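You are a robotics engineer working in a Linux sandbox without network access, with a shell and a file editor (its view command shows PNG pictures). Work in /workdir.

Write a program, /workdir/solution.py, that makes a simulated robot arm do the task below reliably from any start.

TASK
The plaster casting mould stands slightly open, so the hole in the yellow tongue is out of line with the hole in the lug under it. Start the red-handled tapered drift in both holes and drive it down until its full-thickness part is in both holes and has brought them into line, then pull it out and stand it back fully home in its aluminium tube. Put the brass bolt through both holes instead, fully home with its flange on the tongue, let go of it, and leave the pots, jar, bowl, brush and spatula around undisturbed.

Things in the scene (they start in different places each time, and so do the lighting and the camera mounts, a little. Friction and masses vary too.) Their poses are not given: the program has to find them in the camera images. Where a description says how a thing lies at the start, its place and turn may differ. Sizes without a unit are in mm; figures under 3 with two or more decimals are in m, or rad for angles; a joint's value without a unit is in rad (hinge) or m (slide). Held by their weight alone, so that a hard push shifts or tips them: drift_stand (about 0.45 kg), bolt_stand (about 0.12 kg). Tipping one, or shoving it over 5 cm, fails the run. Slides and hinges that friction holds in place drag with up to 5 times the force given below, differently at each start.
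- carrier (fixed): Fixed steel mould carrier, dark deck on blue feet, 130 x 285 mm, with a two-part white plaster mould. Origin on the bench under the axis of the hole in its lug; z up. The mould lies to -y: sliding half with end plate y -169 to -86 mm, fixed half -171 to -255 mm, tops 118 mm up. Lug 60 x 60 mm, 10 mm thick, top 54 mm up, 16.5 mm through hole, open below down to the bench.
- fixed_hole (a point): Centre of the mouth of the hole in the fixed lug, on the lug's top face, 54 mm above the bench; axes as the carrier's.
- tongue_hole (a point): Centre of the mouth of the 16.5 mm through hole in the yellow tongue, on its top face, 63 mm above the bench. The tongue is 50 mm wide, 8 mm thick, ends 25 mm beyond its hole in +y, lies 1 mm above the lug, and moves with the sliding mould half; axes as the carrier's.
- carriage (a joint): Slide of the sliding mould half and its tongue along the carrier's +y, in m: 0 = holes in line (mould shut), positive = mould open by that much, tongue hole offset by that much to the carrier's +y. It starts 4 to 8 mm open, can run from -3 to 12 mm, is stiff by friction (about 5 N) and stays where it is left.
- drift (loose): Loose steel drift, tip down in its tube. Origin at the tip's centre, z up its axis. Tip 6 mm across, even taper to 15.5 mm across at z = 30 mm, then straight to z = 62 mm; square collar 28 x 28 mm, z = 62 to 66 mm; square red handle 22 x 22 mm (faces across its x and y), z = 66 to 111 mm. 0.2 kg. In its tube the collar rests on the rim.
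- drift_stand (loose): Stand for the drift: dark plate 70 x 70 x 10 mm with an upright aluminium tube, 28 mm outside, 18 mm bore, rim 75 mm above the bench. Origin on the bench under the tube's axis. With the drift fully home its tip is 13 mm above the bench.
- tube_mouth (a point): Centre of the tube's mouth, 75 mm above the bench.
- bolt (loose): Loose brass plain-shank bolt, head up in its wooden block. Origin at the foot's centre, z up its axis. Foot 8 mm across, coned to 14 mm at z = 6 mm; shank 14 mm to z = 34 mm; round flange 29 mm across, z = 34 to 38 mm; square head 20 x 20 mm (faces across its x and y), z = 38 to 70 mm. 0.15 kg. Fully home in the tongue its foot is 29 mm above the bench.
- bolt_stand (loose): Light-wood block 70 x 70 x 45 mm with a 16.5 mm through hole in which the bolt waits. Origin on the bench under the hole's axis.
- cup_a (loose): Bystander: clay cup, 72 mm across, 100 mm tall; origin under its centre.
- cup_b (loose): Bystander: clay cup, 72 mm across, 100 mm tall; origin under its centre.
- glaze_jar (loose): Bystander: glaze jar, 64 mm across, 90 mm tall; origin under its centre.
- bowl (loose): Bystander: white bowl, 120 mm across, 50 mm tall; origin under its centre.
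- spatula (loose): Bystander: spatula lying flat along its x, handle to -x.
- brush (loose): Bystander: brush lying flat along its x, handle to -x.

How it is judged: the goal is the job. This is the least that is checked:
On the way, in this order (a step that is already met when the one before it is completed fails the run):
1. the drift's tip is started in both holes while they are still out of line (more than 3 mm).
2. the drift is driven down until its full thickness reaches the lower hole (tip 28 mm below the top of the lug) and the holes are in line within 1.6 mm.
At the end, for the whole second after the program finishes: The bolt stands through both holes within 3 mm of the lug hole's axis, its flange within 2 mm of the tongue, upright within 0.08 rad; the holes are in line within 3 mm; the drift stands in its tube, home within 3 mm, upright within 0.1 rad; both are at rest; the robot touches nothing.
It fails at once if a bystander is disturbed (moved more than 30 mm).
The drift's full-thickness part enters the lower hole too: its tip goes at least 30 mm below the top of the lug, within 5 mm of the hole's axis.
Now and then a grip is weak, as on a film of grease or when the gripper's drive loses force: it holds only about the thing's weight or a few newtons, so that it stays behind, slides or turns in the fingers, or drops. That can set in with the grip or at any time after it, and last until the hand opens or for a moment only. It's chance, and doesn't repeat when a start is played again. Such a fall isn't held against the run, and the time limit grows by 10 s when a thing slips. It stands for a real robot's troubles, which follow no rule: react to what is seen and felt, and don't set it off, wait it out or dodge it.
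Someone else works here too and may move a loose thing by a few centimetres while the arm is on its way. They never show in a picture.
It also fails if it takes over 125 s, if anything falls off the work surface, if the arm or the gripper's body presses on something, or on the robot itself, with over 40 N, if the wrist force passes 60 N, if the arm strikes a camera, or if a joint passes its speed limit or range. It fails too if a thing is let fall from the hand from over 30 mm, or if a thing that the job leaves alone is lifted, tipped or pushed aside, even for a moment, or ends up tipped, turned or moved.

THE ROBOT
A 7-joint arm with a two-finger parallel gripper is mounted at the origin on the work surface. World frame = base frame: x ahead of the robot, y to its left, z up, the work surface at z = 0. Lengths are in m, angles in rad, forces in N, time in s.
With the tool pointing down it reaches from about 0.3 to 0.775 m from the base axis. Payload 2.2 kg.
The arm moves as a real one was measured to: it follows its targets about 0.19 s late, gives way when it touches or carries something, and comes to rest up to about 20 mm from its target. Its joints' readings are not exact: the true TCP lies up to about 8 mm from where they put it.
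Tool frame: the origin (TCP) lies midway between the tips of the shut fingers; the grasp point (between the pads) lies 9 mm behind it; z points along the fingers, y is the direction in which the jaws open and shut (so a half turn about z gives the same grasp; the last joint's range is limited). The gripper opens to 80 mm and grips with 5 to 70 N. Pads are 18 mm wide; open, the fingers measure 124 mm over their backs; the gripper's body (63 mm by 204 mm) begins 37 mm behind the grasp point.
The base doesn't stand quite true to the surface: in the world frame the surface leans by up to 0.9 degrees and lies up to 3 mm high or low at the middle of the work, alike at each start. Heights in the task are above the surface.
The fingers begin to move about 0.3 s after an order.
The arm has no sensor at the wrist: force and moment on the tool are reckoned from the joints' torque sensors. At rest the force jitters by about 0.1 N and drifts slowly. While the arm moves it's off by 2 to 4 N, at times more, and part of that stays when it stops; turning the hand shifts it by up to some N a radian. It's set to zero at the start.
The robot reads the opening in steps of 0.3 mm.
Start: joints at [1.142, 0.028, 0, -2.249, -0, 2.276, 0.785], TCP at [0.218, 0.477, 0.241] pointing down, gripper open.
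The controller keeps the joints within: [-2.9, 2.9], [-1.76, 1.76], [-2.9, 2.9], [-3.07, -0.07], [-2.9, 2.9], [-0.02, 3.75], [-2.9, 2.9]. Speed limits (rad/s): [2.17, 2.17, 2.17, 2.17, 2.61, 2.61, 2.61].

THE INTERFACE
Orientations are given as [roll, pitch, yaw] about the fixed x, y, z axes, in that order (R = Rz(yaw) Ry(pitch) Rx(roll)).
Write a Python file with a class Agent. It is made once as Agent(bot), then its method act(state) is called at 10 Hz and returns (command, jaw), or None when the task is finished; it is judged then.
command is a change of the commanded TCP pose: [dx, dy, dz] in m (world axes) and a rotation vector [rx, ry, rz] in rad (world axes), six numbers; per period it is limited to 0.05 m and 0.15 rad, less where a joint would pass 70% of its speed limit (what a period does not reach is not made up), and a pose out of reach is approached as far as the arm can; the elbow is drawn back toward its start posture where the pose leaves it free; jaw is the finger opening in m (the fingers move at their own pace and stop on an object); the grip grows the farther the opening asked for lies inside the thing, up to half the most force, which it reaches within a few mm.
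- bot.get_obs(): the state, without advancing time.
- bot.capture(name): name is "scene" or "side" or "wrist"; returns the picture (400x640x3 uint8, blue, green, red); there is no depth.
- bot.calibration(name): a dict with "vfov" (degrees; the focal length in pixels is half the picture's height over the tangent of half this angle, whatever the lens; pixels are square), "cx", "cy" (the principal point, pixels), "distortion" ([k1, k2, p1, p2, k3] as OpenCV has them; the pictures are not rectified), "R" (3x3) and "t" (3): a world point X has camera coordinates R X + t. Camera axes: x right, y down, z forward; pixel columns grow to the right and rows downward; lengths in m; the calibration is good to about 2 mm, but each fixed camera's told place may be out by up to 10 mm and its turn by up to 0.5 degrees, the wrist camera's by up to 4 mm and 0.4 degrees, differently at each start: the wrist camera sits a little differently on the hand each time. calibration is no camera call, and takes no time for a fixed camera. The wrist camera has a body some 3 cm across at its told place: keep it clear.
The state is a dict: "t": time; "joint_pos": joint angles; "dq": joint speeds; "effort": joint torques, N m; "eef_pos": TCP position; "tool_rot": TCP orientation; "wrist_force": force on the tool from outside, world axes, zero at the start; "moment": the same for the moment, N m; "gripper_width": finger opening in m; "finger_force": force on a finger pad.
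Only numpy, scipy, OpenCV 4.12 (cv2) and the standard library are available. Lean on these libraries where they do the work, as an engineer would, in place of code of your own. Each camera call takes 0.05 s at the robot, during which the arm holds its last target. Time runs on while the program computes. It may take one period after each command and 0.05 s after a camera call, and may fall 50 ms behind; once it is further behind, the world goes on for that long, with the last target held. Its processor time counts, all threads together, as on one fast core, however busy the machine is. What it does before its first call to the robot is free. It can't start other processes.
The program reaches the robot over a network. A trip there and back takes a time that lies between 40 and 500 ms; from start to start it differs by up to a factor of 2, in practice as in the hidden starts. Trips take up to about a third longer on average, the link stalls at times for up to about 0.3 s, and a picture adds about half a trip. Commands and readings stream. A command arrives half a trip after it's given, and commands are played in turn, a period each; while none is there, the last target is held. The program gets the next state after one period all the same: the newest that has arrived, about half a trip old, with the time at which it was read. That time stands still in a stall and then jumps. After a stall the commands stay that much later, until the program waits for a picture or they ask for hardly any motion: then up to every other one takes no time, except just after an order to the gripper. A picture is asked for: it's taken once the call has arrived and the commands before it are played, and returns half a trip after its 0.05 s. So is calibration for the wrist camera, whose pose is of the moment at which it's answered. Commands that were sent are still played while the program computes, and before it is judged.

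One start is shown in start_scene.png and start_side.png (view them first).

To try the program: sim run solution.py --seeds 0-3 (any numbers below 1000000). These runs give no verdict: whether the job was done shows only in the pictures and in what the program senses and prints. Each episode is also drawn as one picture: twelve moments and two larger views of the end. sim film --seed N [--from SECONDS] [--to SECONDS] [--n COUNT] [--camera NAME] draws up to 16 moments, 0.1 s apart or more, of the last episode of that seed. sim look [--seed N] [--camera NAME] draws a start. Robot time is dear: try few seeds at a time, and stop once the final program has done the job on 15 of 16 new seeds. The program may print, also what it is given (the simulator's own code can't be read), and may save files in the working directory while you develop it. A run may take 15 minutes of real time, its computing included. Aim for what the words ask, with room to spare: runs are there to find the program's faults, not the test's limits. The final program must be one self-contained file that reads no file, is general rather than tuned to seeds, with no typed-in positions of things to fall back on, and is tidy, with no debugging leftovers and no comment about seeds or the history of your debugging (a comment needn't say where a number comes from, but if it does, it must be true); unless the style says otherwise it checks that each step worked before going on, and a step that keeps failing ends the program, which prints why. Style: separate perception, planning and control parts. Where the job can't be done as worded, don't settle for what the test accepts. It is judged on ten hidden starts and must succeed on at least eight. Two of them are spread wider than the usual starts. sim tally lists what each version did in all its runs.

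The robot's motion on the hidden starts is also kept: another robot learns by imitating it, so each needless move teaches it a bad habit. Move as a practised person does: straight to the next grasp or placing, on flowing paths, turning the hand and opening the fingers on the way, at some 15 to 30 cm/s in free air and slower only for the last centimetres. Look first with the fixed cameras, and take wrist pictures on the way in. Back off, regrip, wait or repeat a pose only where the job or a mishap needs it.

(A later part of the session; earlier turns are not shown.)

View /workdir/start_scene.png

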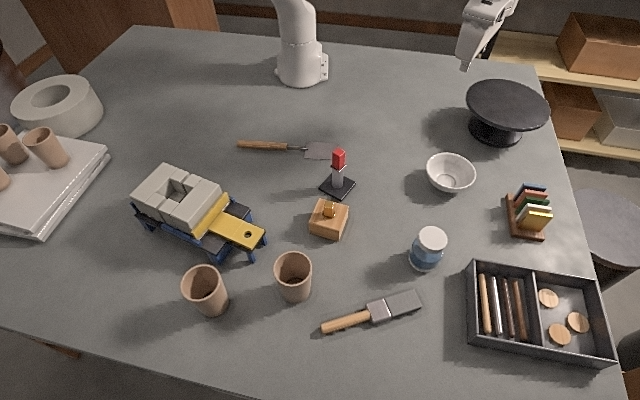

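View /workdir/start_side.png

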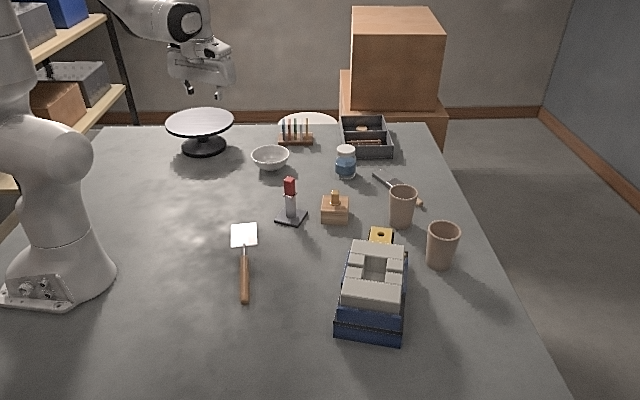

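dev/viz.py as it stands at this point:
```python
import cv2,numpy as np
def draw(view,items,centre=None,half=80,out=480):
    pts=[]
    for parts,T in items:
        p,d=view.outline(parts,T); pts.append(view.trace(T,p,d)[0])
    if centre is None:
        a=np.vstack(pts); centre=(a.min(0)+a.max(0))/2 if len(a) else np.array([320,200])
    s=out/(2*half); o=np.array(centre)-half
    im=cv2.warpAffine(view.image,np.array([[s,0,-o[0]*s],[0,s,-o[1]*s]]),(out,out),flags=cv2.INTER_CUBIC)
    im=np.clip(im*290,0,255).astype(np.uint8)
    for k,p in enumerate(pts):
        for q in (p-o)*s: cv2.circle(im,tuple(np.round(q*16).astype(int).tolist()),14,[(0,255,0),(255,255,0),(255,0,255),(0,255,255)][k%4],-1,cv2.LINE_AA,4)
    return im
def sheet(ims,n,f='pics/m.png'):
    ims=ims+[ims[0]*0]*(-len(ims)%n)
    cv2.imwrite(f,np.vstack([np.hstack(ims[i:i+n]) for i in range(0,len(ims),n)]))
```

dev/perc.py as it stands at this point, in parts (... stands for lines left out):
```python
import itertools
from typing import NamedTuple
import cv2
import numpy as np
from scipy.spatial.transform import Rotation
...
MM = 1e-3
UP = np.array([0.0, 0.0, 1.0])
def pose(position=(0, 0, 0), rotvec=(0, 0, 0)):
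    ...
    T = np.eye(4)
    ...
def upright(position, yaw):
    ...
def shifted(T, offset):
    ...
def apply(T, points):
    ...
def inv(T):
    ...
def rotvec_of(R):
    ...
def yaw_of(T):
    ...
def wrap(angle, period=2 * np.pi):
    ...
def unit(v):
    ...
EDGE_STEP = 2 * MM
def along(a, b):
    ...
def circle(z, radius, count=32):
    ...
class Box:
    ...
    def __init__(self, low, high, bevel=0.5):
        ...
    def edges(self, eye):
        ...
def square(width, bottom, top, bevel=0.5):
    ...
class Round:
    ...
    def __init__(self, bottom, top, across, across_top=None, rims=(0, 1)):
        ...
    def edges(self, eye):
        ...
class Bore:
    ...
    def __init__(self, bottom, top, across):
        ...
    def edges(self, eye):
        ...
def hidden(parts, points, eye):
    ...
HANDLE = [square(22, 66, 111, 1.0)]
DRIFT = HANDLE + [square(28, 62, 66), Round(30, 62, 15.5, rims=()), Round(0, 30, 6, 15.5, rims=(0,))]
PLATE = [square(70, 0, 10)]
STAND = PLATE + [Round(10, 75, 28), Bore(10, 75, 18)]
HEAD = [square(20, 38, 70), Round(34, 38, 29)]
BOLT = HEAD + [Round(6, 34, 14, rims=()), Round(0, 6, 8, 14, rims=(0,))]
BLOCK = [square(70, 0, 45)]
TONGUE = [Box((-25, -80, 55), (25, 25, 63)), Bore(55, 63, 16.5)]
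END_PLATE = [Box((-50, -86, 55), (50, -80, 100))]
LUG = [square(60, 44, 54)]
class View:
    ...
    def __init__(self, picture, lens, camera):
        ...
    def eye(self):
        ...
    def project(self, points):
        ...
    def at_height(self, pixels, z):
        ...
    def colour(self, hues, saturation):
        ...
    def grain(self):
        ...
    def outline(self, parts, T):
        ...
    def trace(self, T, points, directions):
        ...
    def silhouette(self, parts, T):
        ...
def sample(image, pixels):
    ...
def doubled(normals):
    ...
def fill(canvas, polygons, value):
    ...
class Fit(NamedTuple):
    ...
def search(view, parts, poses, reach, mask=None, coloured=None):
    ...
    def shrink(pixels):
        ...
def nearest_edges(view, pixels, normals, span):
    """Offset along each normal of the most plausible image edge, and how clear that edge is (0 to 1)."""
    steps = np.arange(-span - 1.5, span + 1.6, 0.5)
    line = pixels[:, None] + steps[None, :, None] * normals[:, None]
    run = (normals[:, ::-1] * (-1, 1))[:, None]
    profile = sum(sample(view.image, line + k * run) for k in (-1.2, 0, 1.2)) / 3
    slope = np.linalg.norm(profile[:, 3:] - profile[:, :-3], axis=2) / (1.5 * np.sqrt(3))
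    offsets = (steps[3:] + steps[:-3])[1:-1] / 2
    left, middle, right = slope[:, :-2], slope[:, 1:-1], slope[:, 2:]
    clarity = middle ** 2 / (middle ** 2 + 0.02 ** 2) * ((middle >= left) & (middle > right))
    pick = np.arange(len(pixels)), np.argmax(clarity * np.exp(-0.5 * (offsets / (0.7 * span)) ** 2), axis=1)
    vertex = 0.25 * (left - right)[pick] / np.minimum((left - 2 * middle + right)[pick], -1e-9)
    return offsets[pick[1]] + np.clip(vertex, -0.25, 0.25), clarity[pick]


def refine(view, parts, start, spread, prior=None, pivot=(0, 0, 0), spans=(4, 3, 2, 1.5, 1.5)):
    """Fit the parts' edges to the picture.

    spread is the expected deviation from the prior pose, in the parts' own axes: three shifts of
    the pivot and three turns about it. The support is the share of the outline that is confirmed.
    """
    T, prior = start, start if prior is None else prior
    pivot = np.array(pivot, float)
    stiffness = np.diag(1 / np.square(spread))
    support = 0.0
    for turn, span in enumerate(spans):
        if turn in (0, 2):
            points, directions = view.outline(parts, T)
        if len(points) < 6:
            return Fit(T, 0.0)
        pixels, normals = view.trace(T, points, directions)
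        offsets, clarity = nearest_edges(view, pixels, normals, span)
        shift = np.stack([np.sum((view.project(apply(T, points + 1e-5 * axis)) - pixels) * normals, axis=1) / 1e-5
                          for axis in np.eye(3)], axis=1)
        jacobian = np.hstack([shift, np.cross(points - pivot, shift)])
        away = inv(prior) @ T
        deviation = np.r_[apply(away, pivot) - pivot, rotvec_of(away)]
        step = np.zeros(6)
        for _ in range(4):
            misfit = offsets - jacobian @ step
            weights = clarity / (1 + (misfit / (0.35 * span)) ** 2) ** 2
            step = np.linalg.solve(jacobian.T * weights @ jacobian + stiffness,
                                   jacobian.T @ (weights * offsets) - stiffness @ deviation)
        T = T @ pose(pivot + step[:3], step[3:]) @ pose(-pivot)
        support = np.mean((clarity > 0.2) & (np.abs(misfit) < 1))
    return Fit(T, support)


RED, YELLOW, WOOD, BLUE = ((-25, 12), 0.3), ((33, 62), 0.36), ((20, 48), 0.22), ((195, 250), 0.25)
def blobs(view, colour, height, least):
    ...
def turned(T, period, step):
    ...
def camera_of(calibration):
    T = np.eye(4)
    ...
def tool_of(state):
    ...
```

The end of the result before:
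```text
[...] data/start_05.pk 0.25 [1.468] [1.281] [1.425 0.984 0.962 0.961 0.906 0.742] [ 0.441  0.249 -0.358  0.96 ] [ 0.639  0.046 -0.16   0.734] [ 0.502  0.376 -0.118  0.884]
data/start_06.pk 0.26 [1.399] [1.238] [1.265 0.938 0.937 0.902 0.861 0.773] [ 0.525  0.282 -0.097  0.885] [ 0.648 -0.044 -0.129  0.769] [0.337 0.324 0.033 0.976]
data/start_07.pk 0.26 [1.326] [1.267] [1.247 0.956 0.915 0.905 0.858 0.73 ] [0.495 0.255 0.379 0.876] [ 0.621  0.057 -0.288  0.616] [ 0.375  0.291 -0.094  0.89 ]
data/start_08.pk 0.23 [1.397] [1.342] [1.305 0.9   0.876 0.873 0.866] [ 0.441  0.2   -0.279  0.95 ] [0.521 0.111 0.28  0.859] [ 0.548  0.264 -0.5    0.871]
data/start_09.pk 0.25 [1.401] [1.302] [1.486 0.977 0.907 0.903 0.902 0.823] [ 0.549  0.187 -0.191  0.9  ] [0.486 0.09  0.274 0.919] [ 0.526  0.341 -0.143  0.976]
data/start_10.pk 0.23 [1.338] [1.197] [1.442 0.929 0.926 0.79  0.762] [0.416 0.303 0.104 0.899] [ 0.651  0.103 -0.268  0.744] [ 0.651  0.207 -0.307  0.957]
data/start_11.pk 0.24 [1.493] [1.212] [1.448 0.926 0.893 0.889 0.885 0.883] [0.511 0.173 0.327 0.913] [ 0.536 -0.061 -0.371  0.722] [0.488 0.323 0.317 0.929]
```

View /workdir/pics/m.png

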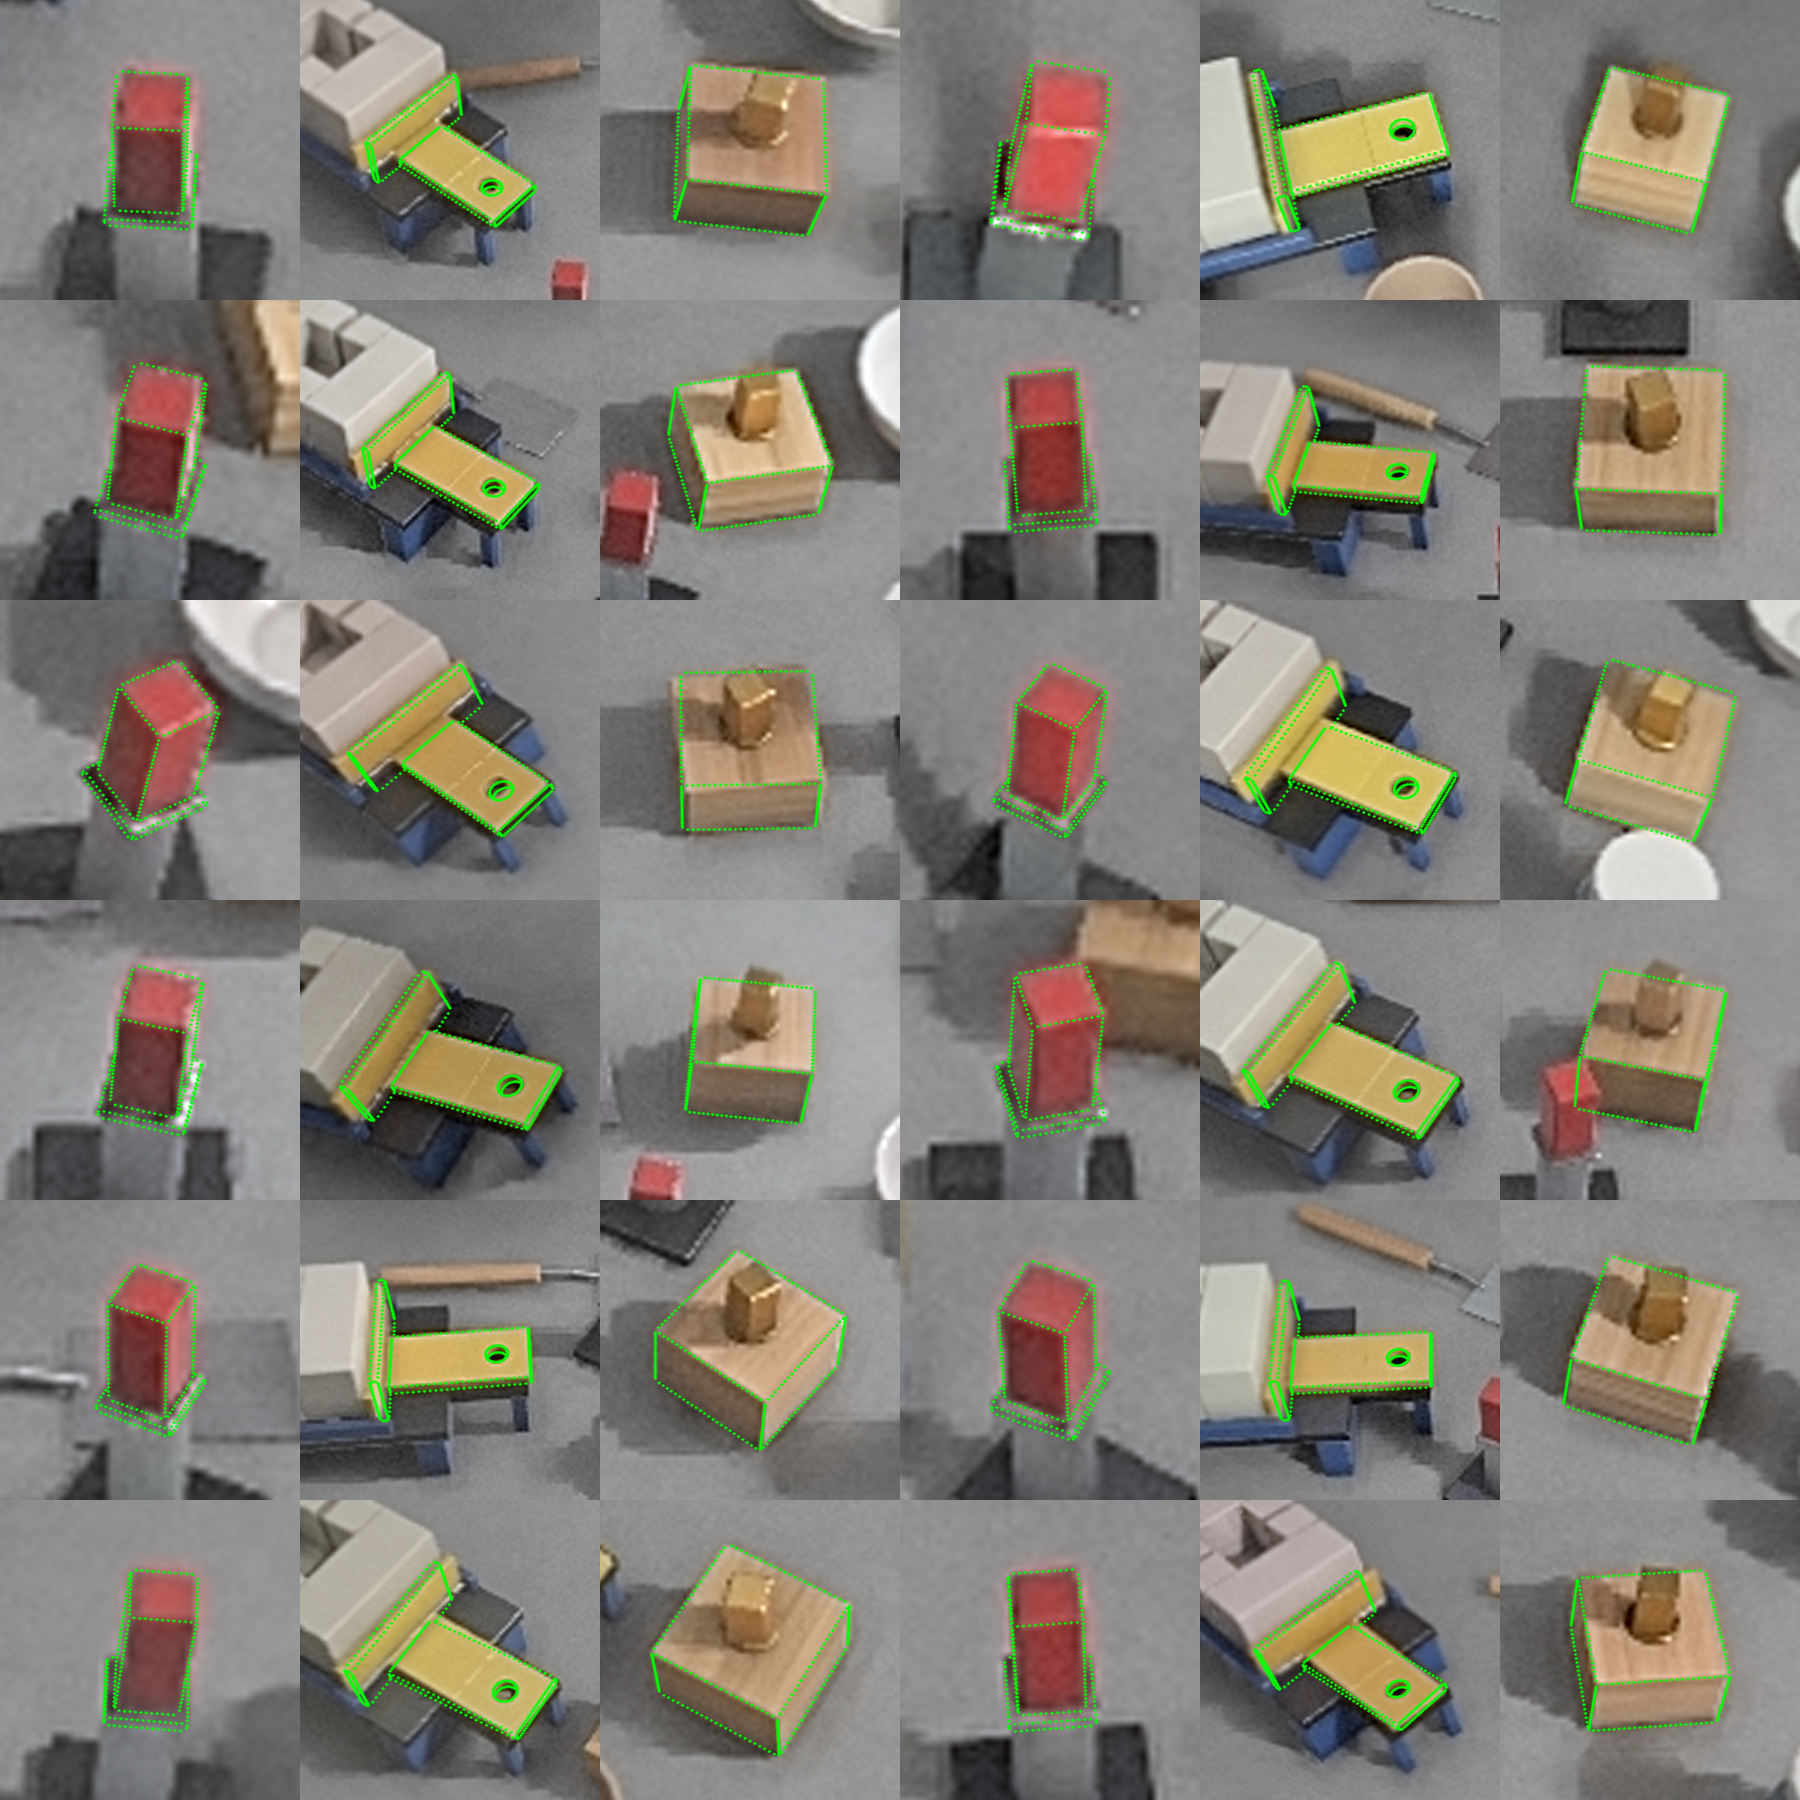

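```bash
cd /workdir; cat > dev/t2.py <<'E'
import pickle,glob,time
from perc import *; from viz import *
np.set_printoptions(precision=2,suppress=True)
def pads(w,a=8.75,z0=-18,z1=0,y0=0,y1=7.5):
    h=w/2/MM
    return [Box((-a,h+y0,z0),(a,h+y1,z1)),Box((-a,-h-y1,z0),(a,-h-y0,z1))]
ims=[]
for f in sorted(glob.glob('data/start*'))[:6]:
    d=pickle.load(open(f,'rb')); im,c=d['wrist']; T=tool_of(d['st']); v=View(im,c,inv(T)@camera_of(c))
    P=pads(d['st']['gripper_width'])
    r=search(v,P,[pose((0,0,z)) for z in (-.003,0,.003)],.006)
    r2=refine(v,P,r.pose,[.003]*3+[.003]*3,prior=np.eye(4))
    print(r.support,r2.support,r2.pose[:3,3]/MM,rotvec_of(r2.pose)*1e3)
    ims+=[draw(v,[(P[:1],r2.pose)],half=55,out=500),draw(v,[(P[1:],r2.pose)],half=55,out=500)]
sheet(ims,4)
d=pickle.load(open('data/p1_00.pk','rb')); ims=[]
for n,im,a,b,c,e in d['pics'][1:]:
    v=View(im,c,camera_of(c));t0=time.time()
    S=[.01,.01,.005,.012,.012,.3]
    if n=='drift':
        r=search(v,HANDLE,turned(upright([.536,.165,.013],0),np.pi/2,.15),.05,v.colour(*RED)); r=refine(v,DRIFT[:2],r.pose,S,pivot=(0,0,.09))
        v.blockers=[(DRIFT,r.pose)]; s=search(v,STAND,turned(shifted(r.pose,(0,0,-.013)),np.pi/2,.1),.003); s=refine(v,STAND,s.pose,S)
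        print(n,r.support,r.pose[:3,3]/MM,yaw_of(r.pose),s.support,s.pose[:3,3]/MM); v.blockers=[]
        ims.append(draw(v,[(DRIFT[:2],r.pose),(STAND,s.pose)],half=110,out=880))
    elif n=='bolt':
        r=search(v,BLOCK,turned(upright([.635,.2,0],0),np.pi/2,.1),.05,v.colour(*WOOD)); r=refine(v,BLOCK,r.pose,S)
        s=search(v,HEAD,turned(shifted(r.pose,(0,0,.011)),np.pi/2,.1),.002); print(s.support); s=refine(v,HEAD,s.pose,[.001,.001,.0003,.003,.003,.3])
        print(n,r.support,r.pose[:3,3]/MM,yaw_of(r.pose),s.support,s.pose[:3,3]/MM)
        ims.append(draw(v,[(BLOCK,r.pose),(HEAD,s.pose)],half=110,out=880))
    else:
        r=search(v,TONGUE,turned(upright([.439,.043,0],.067),.2,.05),.03,v.colour(*YELLOW)); r=refine(v,TONGUE,r.pose,S,pivot=(0,0,.063))
        print(n,r.support,r.pose[:3,3]/MM,yaw_of(r.pose),rotvec_of(r.pose)*1e3)
        v.blockers=[(TONGUE,r.pose)]
        ims.append(draw(v,[(TONGUE[:1]+END_PLATE,r.pose),(LUG+[Box((-65,-100,44),(65,-30,54))],r.pose@pose((0,-.005,0)))],half=150,out=880))
    print(time.time()-t0)
sheet(ims,2,'pics/m2.png')
E
python3 dev/t2.py
```

View /workdir/pics/m.png

View /workdir/pics/m2.png

```text
0.33940261602401733 0.325 [ 0.92  1.58 -3.  ] [ 0.64  0.22 -0.59]
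0.3497830629348755 0.5166666666666667 [ 0.6  -1.89 -1.99] [ 0.58 -0.02 -0.57]
0.41160768270492554 0.5833333333333334 [-2.63  1.11  0.25] [-0.58  0.1   0.64]
0.3648170232772827 0.4083333333333333 [ 1.71  0.7  -2.96] [-1.18 -0.02  1.06]
0.3437843918800354 0.375 [ 3.96  0.58 -0.24] [-0.34 -0.1   0.22]
0.39181578159332275 0.4083333333333333 [ 5.45  1.03 -0.23] [ 0.35 -0.15 -0.54]
drift 0.8442211055276382 [537.71 157.18  15.28] 0.31816796542920583 0.8221153846153846 [537.79 156.85  -2.39]
0.1259474754333496
tongue 0.7192982456140351 [437.38  34.78   0.32] 0.07837394300120404 [-3.07  0.93 78.38]
0.04518699645996094
tongue2 0.7965116279069767 [437.14  38.32   2.92] 0.07358418426735722 [ 0.46 -0.68 73.58]
0.043604135513305664
0.3749367594718933
bolt 0.9428571428571428 [639.61 193.1    5.57] 0.12875009737003593 0.5906040268456376 [638.87 193.48  16.58]
0.11481881141662598
```

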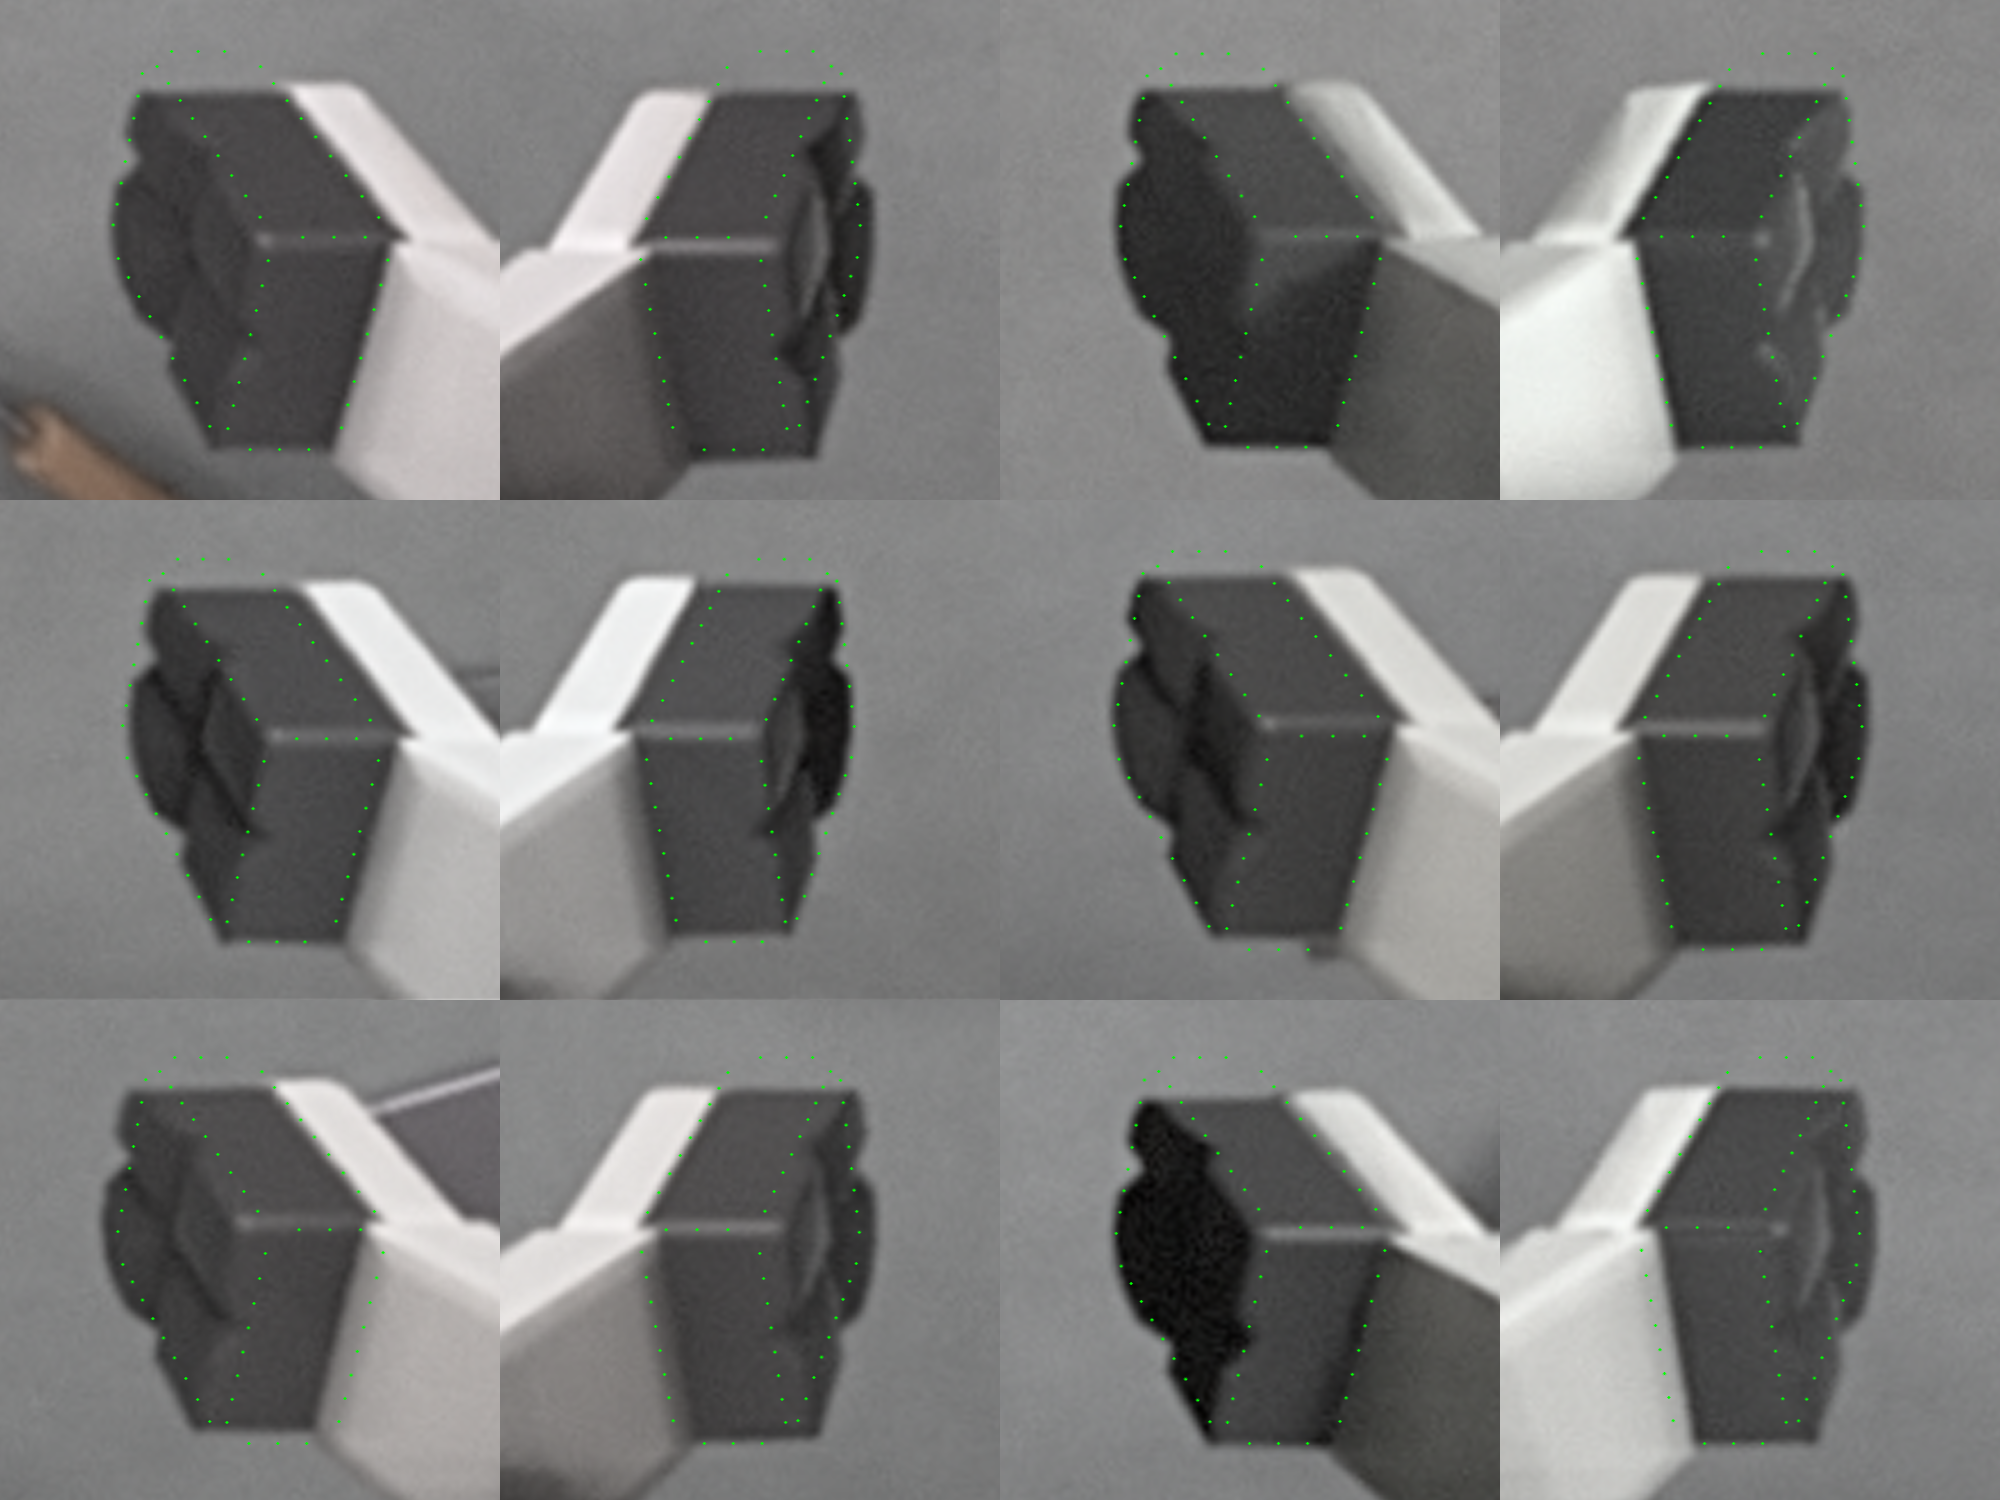

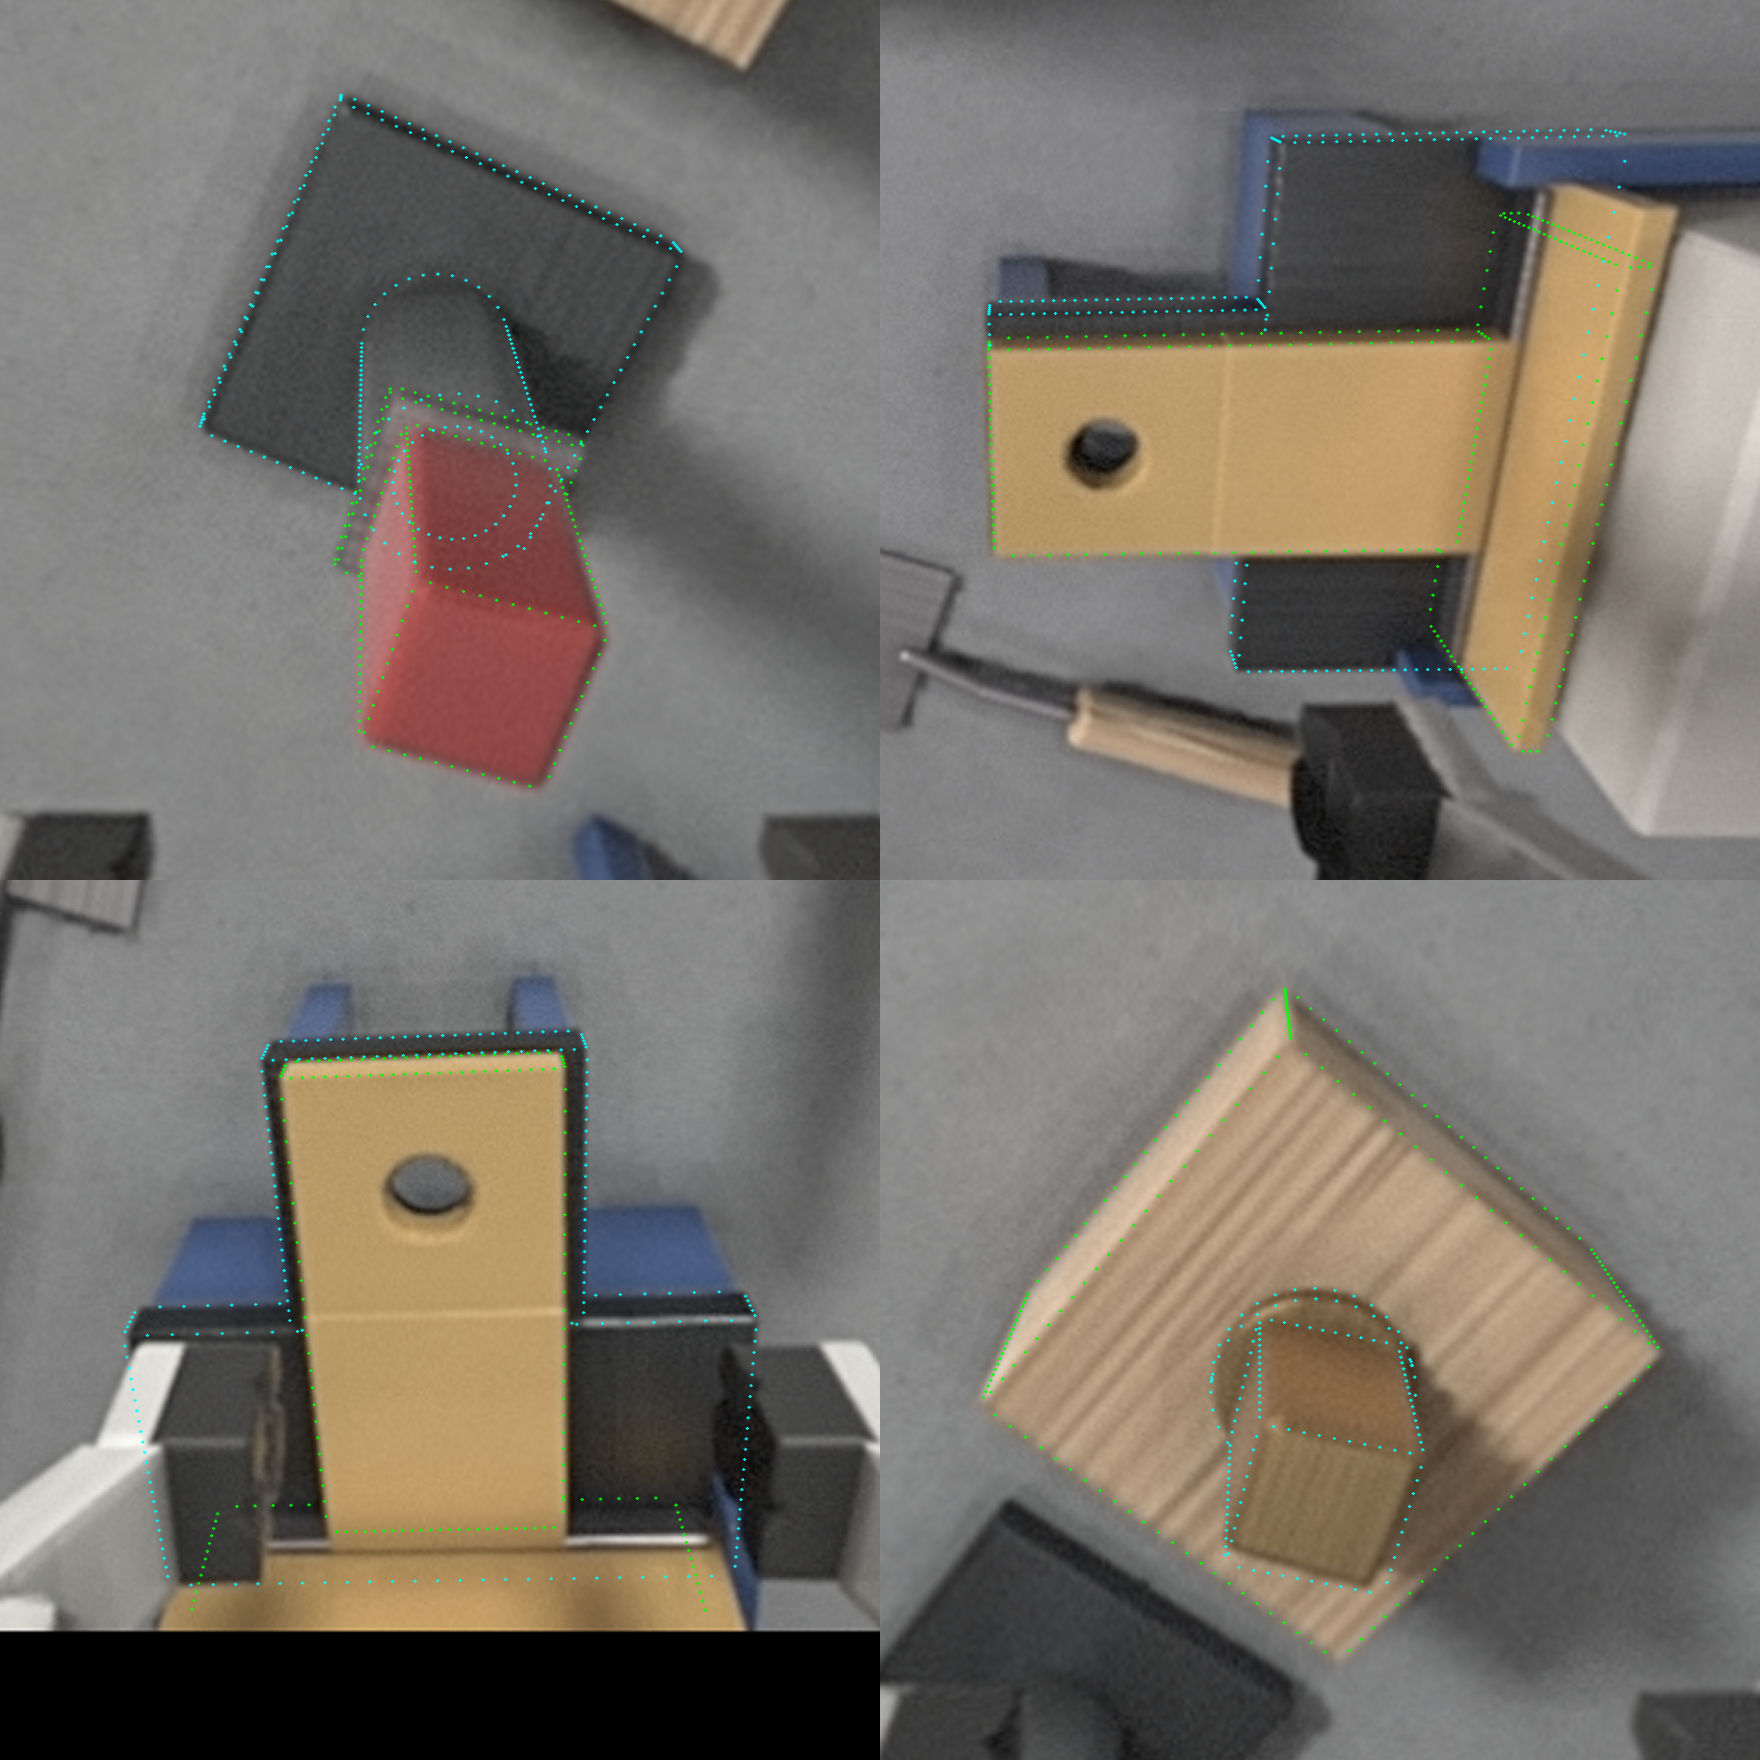

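```bash
cd /workdir; cat > dev/t3.py <<'E'
import pickle,glob,time
from perc import *; from viz import *
from scipy.optimize import least_squares
np.set_printoptions(precision=2,suppress=True,linewidth=160)
def segs(w,p):
    a1,zt,a2,zb,y0,y1,y2,y3=p; out=[]; h=w/2/MM
    for s in (1,-1):
        P=lambda x,y,z:np.array([x,s*(h+y),z])*MM
        out+=[(P(a1,y0+1,zt),P(a1,y1,zt)),(P(a1,y1,zt),P(a2,y2,zb)),(P(a2,y3,zb),P(-a2,y3,zb)),(P(-a2,y3,zb),P(-a2,y0+.5,zb)),(P(-a2,y0,zb),P(-a2,y0,zb+6))]
    return out
def pts(w,p):
    u=np.linspace(.15,.85,8)[:,None]; S=segs(w,p)
    return np.vstack([a+u*(b-a) for a,b in S]),np.vstack([np.tile(unit(b-a),(8,1)) for a,b in S])
class W:
    normals=None
    def __init__(s,w,p): s.P,s.D=pts(w,p); s.corners=s.P
    def edges(s,eye): yield s.P,s.D,s.P
V=[]
for f in sorted(glob.glob('data/start*')):
    d=pickle.load(open(f,'rb')); im,c=d['wrist']; T=tool_of(d['st']); V.append((View(im,c,inv(T)@camera_of(c)),d['st']['gripper_width']))
p=np.array([8,-1.5,8.5,-17.5,0,8,8,8.]); p0=p.copy()
for it in range(5):
    obs=[];Ts=[]
    for v,w in V:
        m=[W(w,p)]; r=search(v,m,[pose((0,0,z)) for z in (-.003,0,.003)],.006); r=refine(v,m,r.pose,[.003]*3+[.004]*3,prior=np.eye(4))
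        px,n=v.trace(r.pose,m[0].P,m[0].D); o,c=nearest_edges(v,px,n,4 if it<2 else 2); obs.append((px+n*o[:,None],n,c)); Ts.append(r)
    def res(x):
        r=[(x[:8]-p0)/3]
        for k,((v,w),(q,n,c)) in enumerate(zip(V,obs)):
            e=x[8+6*k:14+6*k]; r+=[np.sum((v.project(apply(pose(e[:3]*MM,e[3:]*MM),pts(w,x[:8])[0]))-q)*n,1)*c,e/np.array([2,2,2,4,4,4])]
        return np.concatenate(r)
    x=least_squares(res,np.r_[p,np.concatenate([np.r_[r.pose[:3,3],rotvec_of(r.pose)]/MM for r in Ts])],loss='soft_l1').x; p=x[:8]; print(p,np.array([r.support for r in Ts]))
E=x[8:].reshape(-1,6);print(E,E.mean(0),np.linalg.norm(E[:,:3],axis=1))
ims=[]
for (v,w),r in list(zip(V,Ts))[:6]:
    m=[W(w,p)]; c=v.project(apply(r.pose,np.array([[0,.043,-.009],[0,-.043,-.009]])))
    ims+=[draw(v,[(m,r.pose)],k,55,400) for k in c]
sheet(ims,4)
# edge profile shapes: is the blur symmetric in stored or in linear values?
d=pickle.load(open('data/p1_00.pk','rb'))
for g in (1,1.5,2.2):
  for n,im,a,b,c,e in d['pics'][1:]:
    v=View(im,c,camera_of(c)); m=v.colour(*WOOD); v.image=(.45*(v.image/.45)**g).astype(np.float32)
    S=[.01,.01,.02,.012,.012,.3]
    if n=='drift': o=[(HANDLE,upright([.5377,.1572,.0153],.318)),(PLATE,None)]; T=search(v,STAND,turned(upright([.5377,.1572,0],0),np.pi/2,.1),.003).pose; o[1]=(PLATE,T)
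    elif n=='bolt': T=upright([.6396,.1931,.0056],.129); o=[(BLOCK,T),(HEAD,search(v,HEAD,turned(shifted(T,(0,0,.009)),np.pi/2,.1),.002).pose)]
    else: T=upright([.4373,.035 if n=='tongue' else .0383,.001],.075); o=[(TONGUE,T),(LUG+[Box((-65,-100,44),(65,-30,54))],T@pose((0,-.005,0)))]
    for k,(P,T) in enumerate(o):
        if k: v.blockers=[o[0]] if n!='bolt' else []
        r=refine(v,P,T,S,pivot=(0,0,.05)); print(g,n,k,r.pose[:3,3]/MM,'%.2f'%r.support)
E
python3 dev/t3.py
```

View /workdir/pics/m.png

```text
[  8.92  -4.43  10.72 -16.58   1.     8.47   7.14   9.4 ] [0.57 0.65 0.7  0.69 0.64 0.65 0.7  0.59 0.57 0.55 0.6  0.71]
[  8.59  -3.93   9.12 -17.88   0.11   9.03   8.75   8.38] [0.74 0.82 0.93 0.81 0.81 0.54 0.93 0.71 0.86 0.94 0.75 0.82]
[  8.91  -4.25   8.51 -18.31  -0.12   8.97   9.38   8.  ] [0.86 0.81 1.   0.71 0.9  0.97 0.81 0.89 0.99 0.97 1.   0.86]
[  8.99  -4.33   8.44 -18.37  -0.15   8.93   9.44   7.96] [0.81 0.81 0.97 0.76 0.97 1.   1.   0.95 0.99 0.97 0.97 0.91]
[  9.06  -4.42   8.43 -18.36  -0.15   8.89   9.44   7.96] [0.81 0.81 0.97 0.8  0.97 1.   1.   0.91 0.99 0.97 0.99 0.91]
[[-1.21  2.18 -1.18  8.23  0.05  1.3 ]
 [-0.64 -1.9  -0.58 -0.62 -0.15 -2.39]
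 [-2.25  1.14  0.43 -4.54  0.46  2.13]
 [ 2.24  0.11 -2.62  4.32 -0.1   0.89]
 [ 1.31  0.8   3.2   5.55 -0.08 -0.28]
 [ 3.39  1.79  1.98  0.38 -0.02  4.88]
 [ 0.98  1.9  -2.7   1.2  -0.46 -0.97]
 [ 0.88 -0.41 -0.84  4.13 -0.15  1.12]
 [-0.1  -0.87 -0.8  -3.61  0.2   2.69]
 [ 0.71  2.35 -0.93 -1.39  0.39  1.03]
 [-1.76 -1.78  1.96  1.69  0.57 -1.84]
 [-2.39  1.73  1.04 -0.33 -0.14  4.89]] [ 0.1   0.59 -0.09  1.25  0.05  1.12] [2.76 2.08 2.55 3.45 3.55 4.32 3.44 1.29 1.18 2.63 3.18 3.13]
1 drift 0 [538.17 157.45  15.7 ] 0.83
1 drift 1 [537.57 156.88  -3.31] 0.82
1 tongue 0 [437.4   34.79   0.33] 0.71
1 tongue 1 [437.59  30.32   0.67] 0.68
1 tongue2 0 [437.15  38.36   2.97] 0.80
1 tongue2 1 [437.23  32.66   1.5 ] 0.65
1 bolt 0 [639.59 193.13   5.76] 0.90
1 bolt 1 [637.67 192.11  12.1 ] 0.77
1.5 drift 0 [538.16 157.36  15.64] 0.86
1.5 drift 1 [537.89 157.01  -2.24] 0.80
1.5 tongue 0 [437.27  34.67   0.16] 0.80
1.5 tongue 1 [437.54  30.31   0.67] 0.71
1.5 tongue2 0 [437.3   37.82   2.61] 0.84
1.5 tongue2 1 [437.33  33.     1.85] 0.65
1.5 bolt 0 [639.61 193.05   5.53] 0.91
1.5 bolt 1 [637.72 192.1   12.08] 0.79
2.2 drift 0 [536.99 156.55  14.25] 0.91
2.2 drift 1 [538.26 157.21  -0.88] 0.73
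2.2 tongue 0 [437.16  34.57   0.17] 0.84
2.2 tongue 1 [437.66  30.17   0.85] 0.73
2.2 tongue2 0 [437.22  37.44   1.51] 0.82
2.2 tongue2 1 [437.25  33.39   2.5 ] 0.69
2.2 bolt 0 [639.61 192.92   5.24] 0.92
2.2 bolt 1 [637.7  192.16  12.09] 0.77
```

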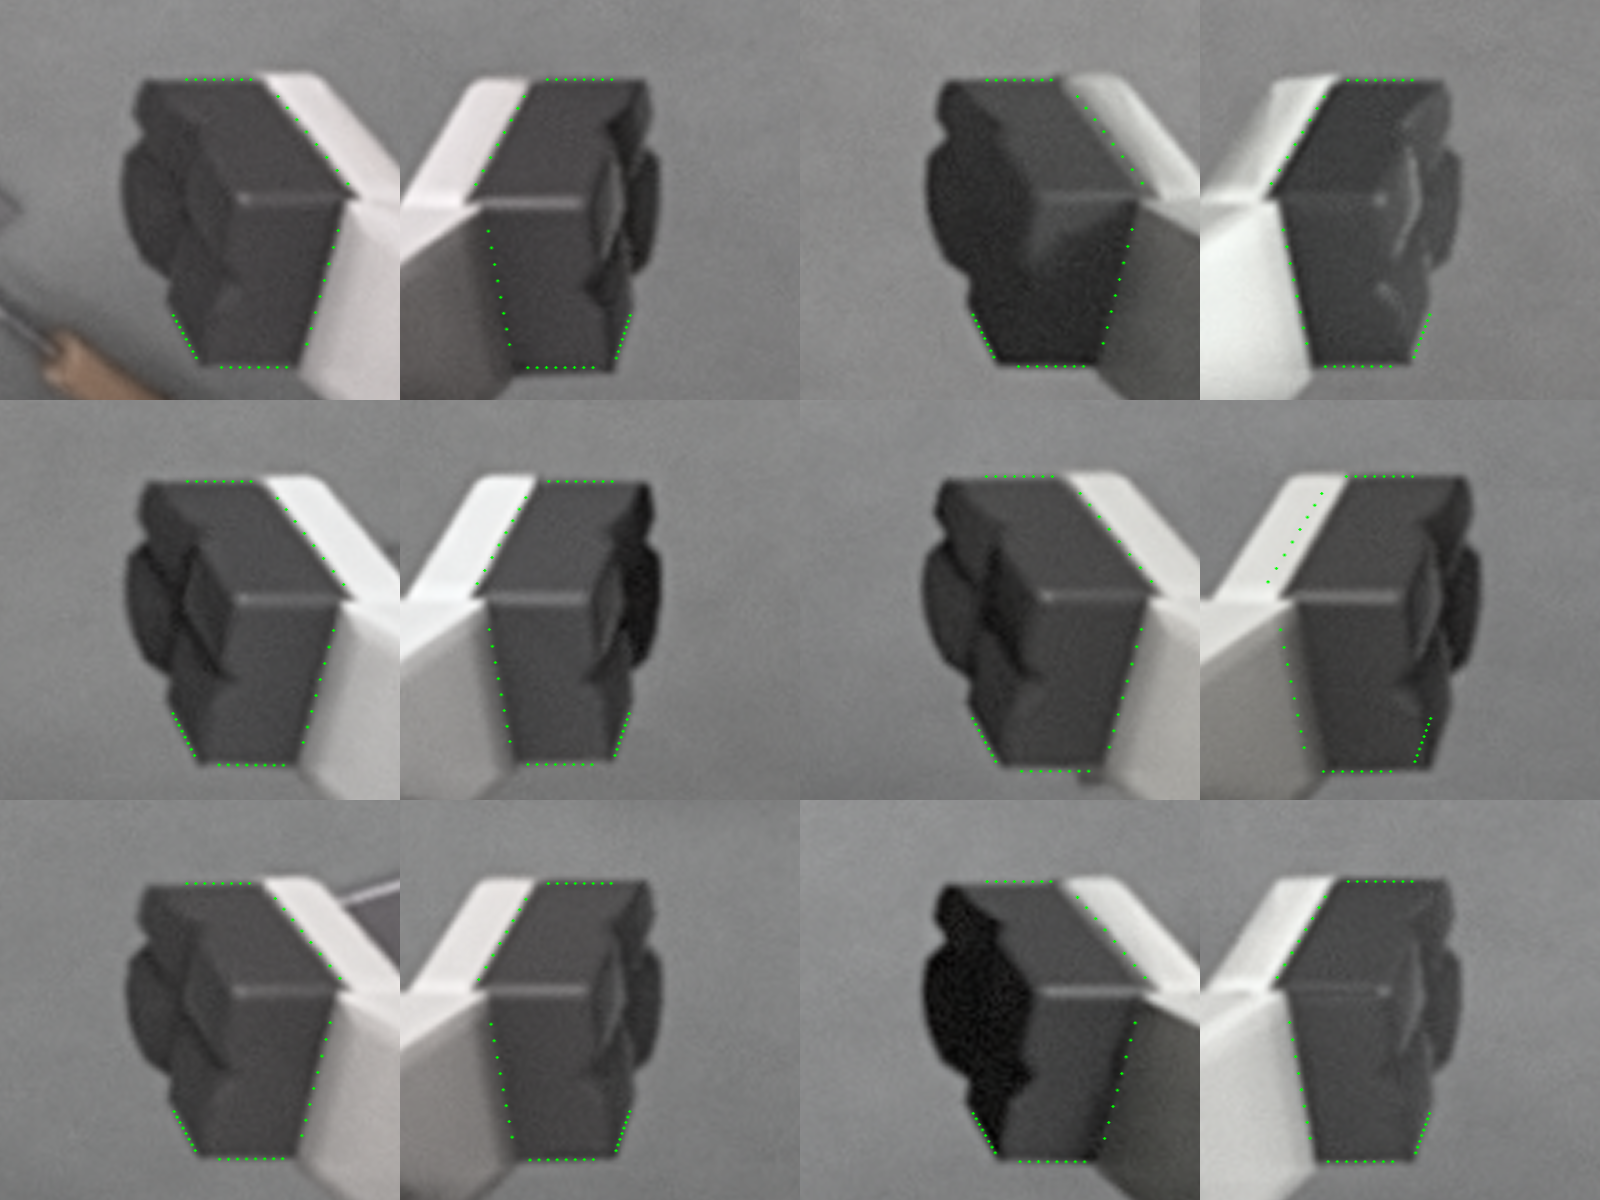

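```bash
cd /workdir; python3 - <<'E'
s=open('dev/perc.py').read()
a=s.index("    profile = sum(sample"); b=s.index("def refine(")
s=s[:a]+'''    profile = sum(sample(view.image, line + k * run) for k in (-1.2, 0, 1.2)) / 3
    # The lens blurs light, not pixel values: edges are located in the one and rated in the other.
    slope, contrast = (np.linalg.norm(p[:, 3:] - p[:, :-3], axis=2) / 2.6 for p in (profile ** 2.2, profile))
    offsets = (steps[3:] + steps[:-3])[1:-1] / 2
    left, middle, right = slope[:, :-2], slope[:, 1:-1], slope[:, 2:]
    clarity = (1 - 1 / (1 + (contrast[:, 1:-1] / 0.018) ** 2)) * ((middle >= left) & (middle > right))
    pick = np.arange(len(pixels)), np.argmax(clarity * np.exp(-0.5 * (offsets / (0.7 * span)) ** 2), axis=1)
    vertex = 0.25 * (left - right)[pick] / np.minimum((left - 2 * middle + right)[pick], -1e-9)
    return offsets[pick[1]] + np.clip(vertex, -0.25, 0.25), clarity[pick]


'''+s[b:]
open('dev/perc.py','w').write(s)
s=open('dev/t3.py').read()
s=s[:s.index('# edge profile')]
s=s.replace("r=search(v,m,[pose((0,0,z)) for z in (-.003,0,.003)],.006); r=refine(v,m,r.pose,[.003]*3+[.004]*3,prior=np.eye(4))","r=max((refine(v,m,search(v,m,[pose((0,0,z))],.006).pose,[.003]*3+[.004]*3,prior=np.eye(4)) for z in (-.003,-.001,.001,.003)),key=lambda f:f.support)")
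s=s.replace("p=np.array([8,-1.5,8.5,-17.5,0,8,8,8.]); p0=p.copy()","p=np.array([9.06,-4.42,8.43,-18.36,-0.15,8.89,9.44,7.96]); p0=p.copy()")
open('dev/t3.py','w').write(s)
E
python3 dev/t3.py
```

```text
[  9.25  -4.76   8.61 -18.56  -0.16   8.86   9.4    8.14] [0.72 0.81 1.   0.81 0.84 0.84 0.99 0.81 0.99 0.93 0.96 0.88]
[  9.19  -4.68   8.46 -18.69  -0.36   8.85   9.48   7.92] [0.85 0.82 0.96 0.89 0.9  1.   0.96 0.89 0.99 0.97 0.97 0.9 ]
[  9.32  -4.83   8.45 -18.69  -0.36   8.79   9.51   7.92] [0.82 0.81 0.94 0.9  0.94 1.   0.99 0.96 0.99 0.97 0.99 0.91]
[  9.31  -4.81   8.46 -18.68  -0.36   8.8    9.5    7.93] [0.82 0.81 0.95 0.9  0.94 1.   0.97 0.95 0.99 0.97 0.99 0.9 ]
[  9.32  -4.83   8.45 -18.68  -0.36   8.79   9.5    7.93] [0.82 0.81 0.94 0.9  0.94 1.   0.97 0.96 0.99 0.97 0.99 0.91]
[[-1.05  2.16 -1.11  8.54 -0.05  1.11]
 [-0.54 -1.96 -0.5  -1.05 -0.01 -2.23]
 [-2.13  1.12  0.52 -4.76  0.58  1.96]
 [ 1.32  0.91 -1.45  4.41  0.15  1.01]
 [ 1.44  0.78  3.28  5.66 -0.14 -0.25]
 [ 3.47  1.72  2.1   0.13 -0.03  4.86]
 [ 1.11  1.91 -2.66  1.79 -0.58 -0.73]
 [ 1.03 -0.41 -0.77  4.74 -0.25  1.47]
 [ 0.01 -0.86 -0.7  -3.64  0.14  2.69]
 [ 0.83  2.31 -0.82 -1.49  0.33  1.19]
 [-1.63 -1.77  2.04  2.    0.64 -1.37]
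 [-2.25  1.7   1.13 -0.26 -0.25  5.05]] [0.13 0.63 0.09 1.34 0.04 1.23] [2.64 2.1  2.46 2.16 3.66 4.41 3.46 1.35 1.11 2.59 3.15 3.04]
```

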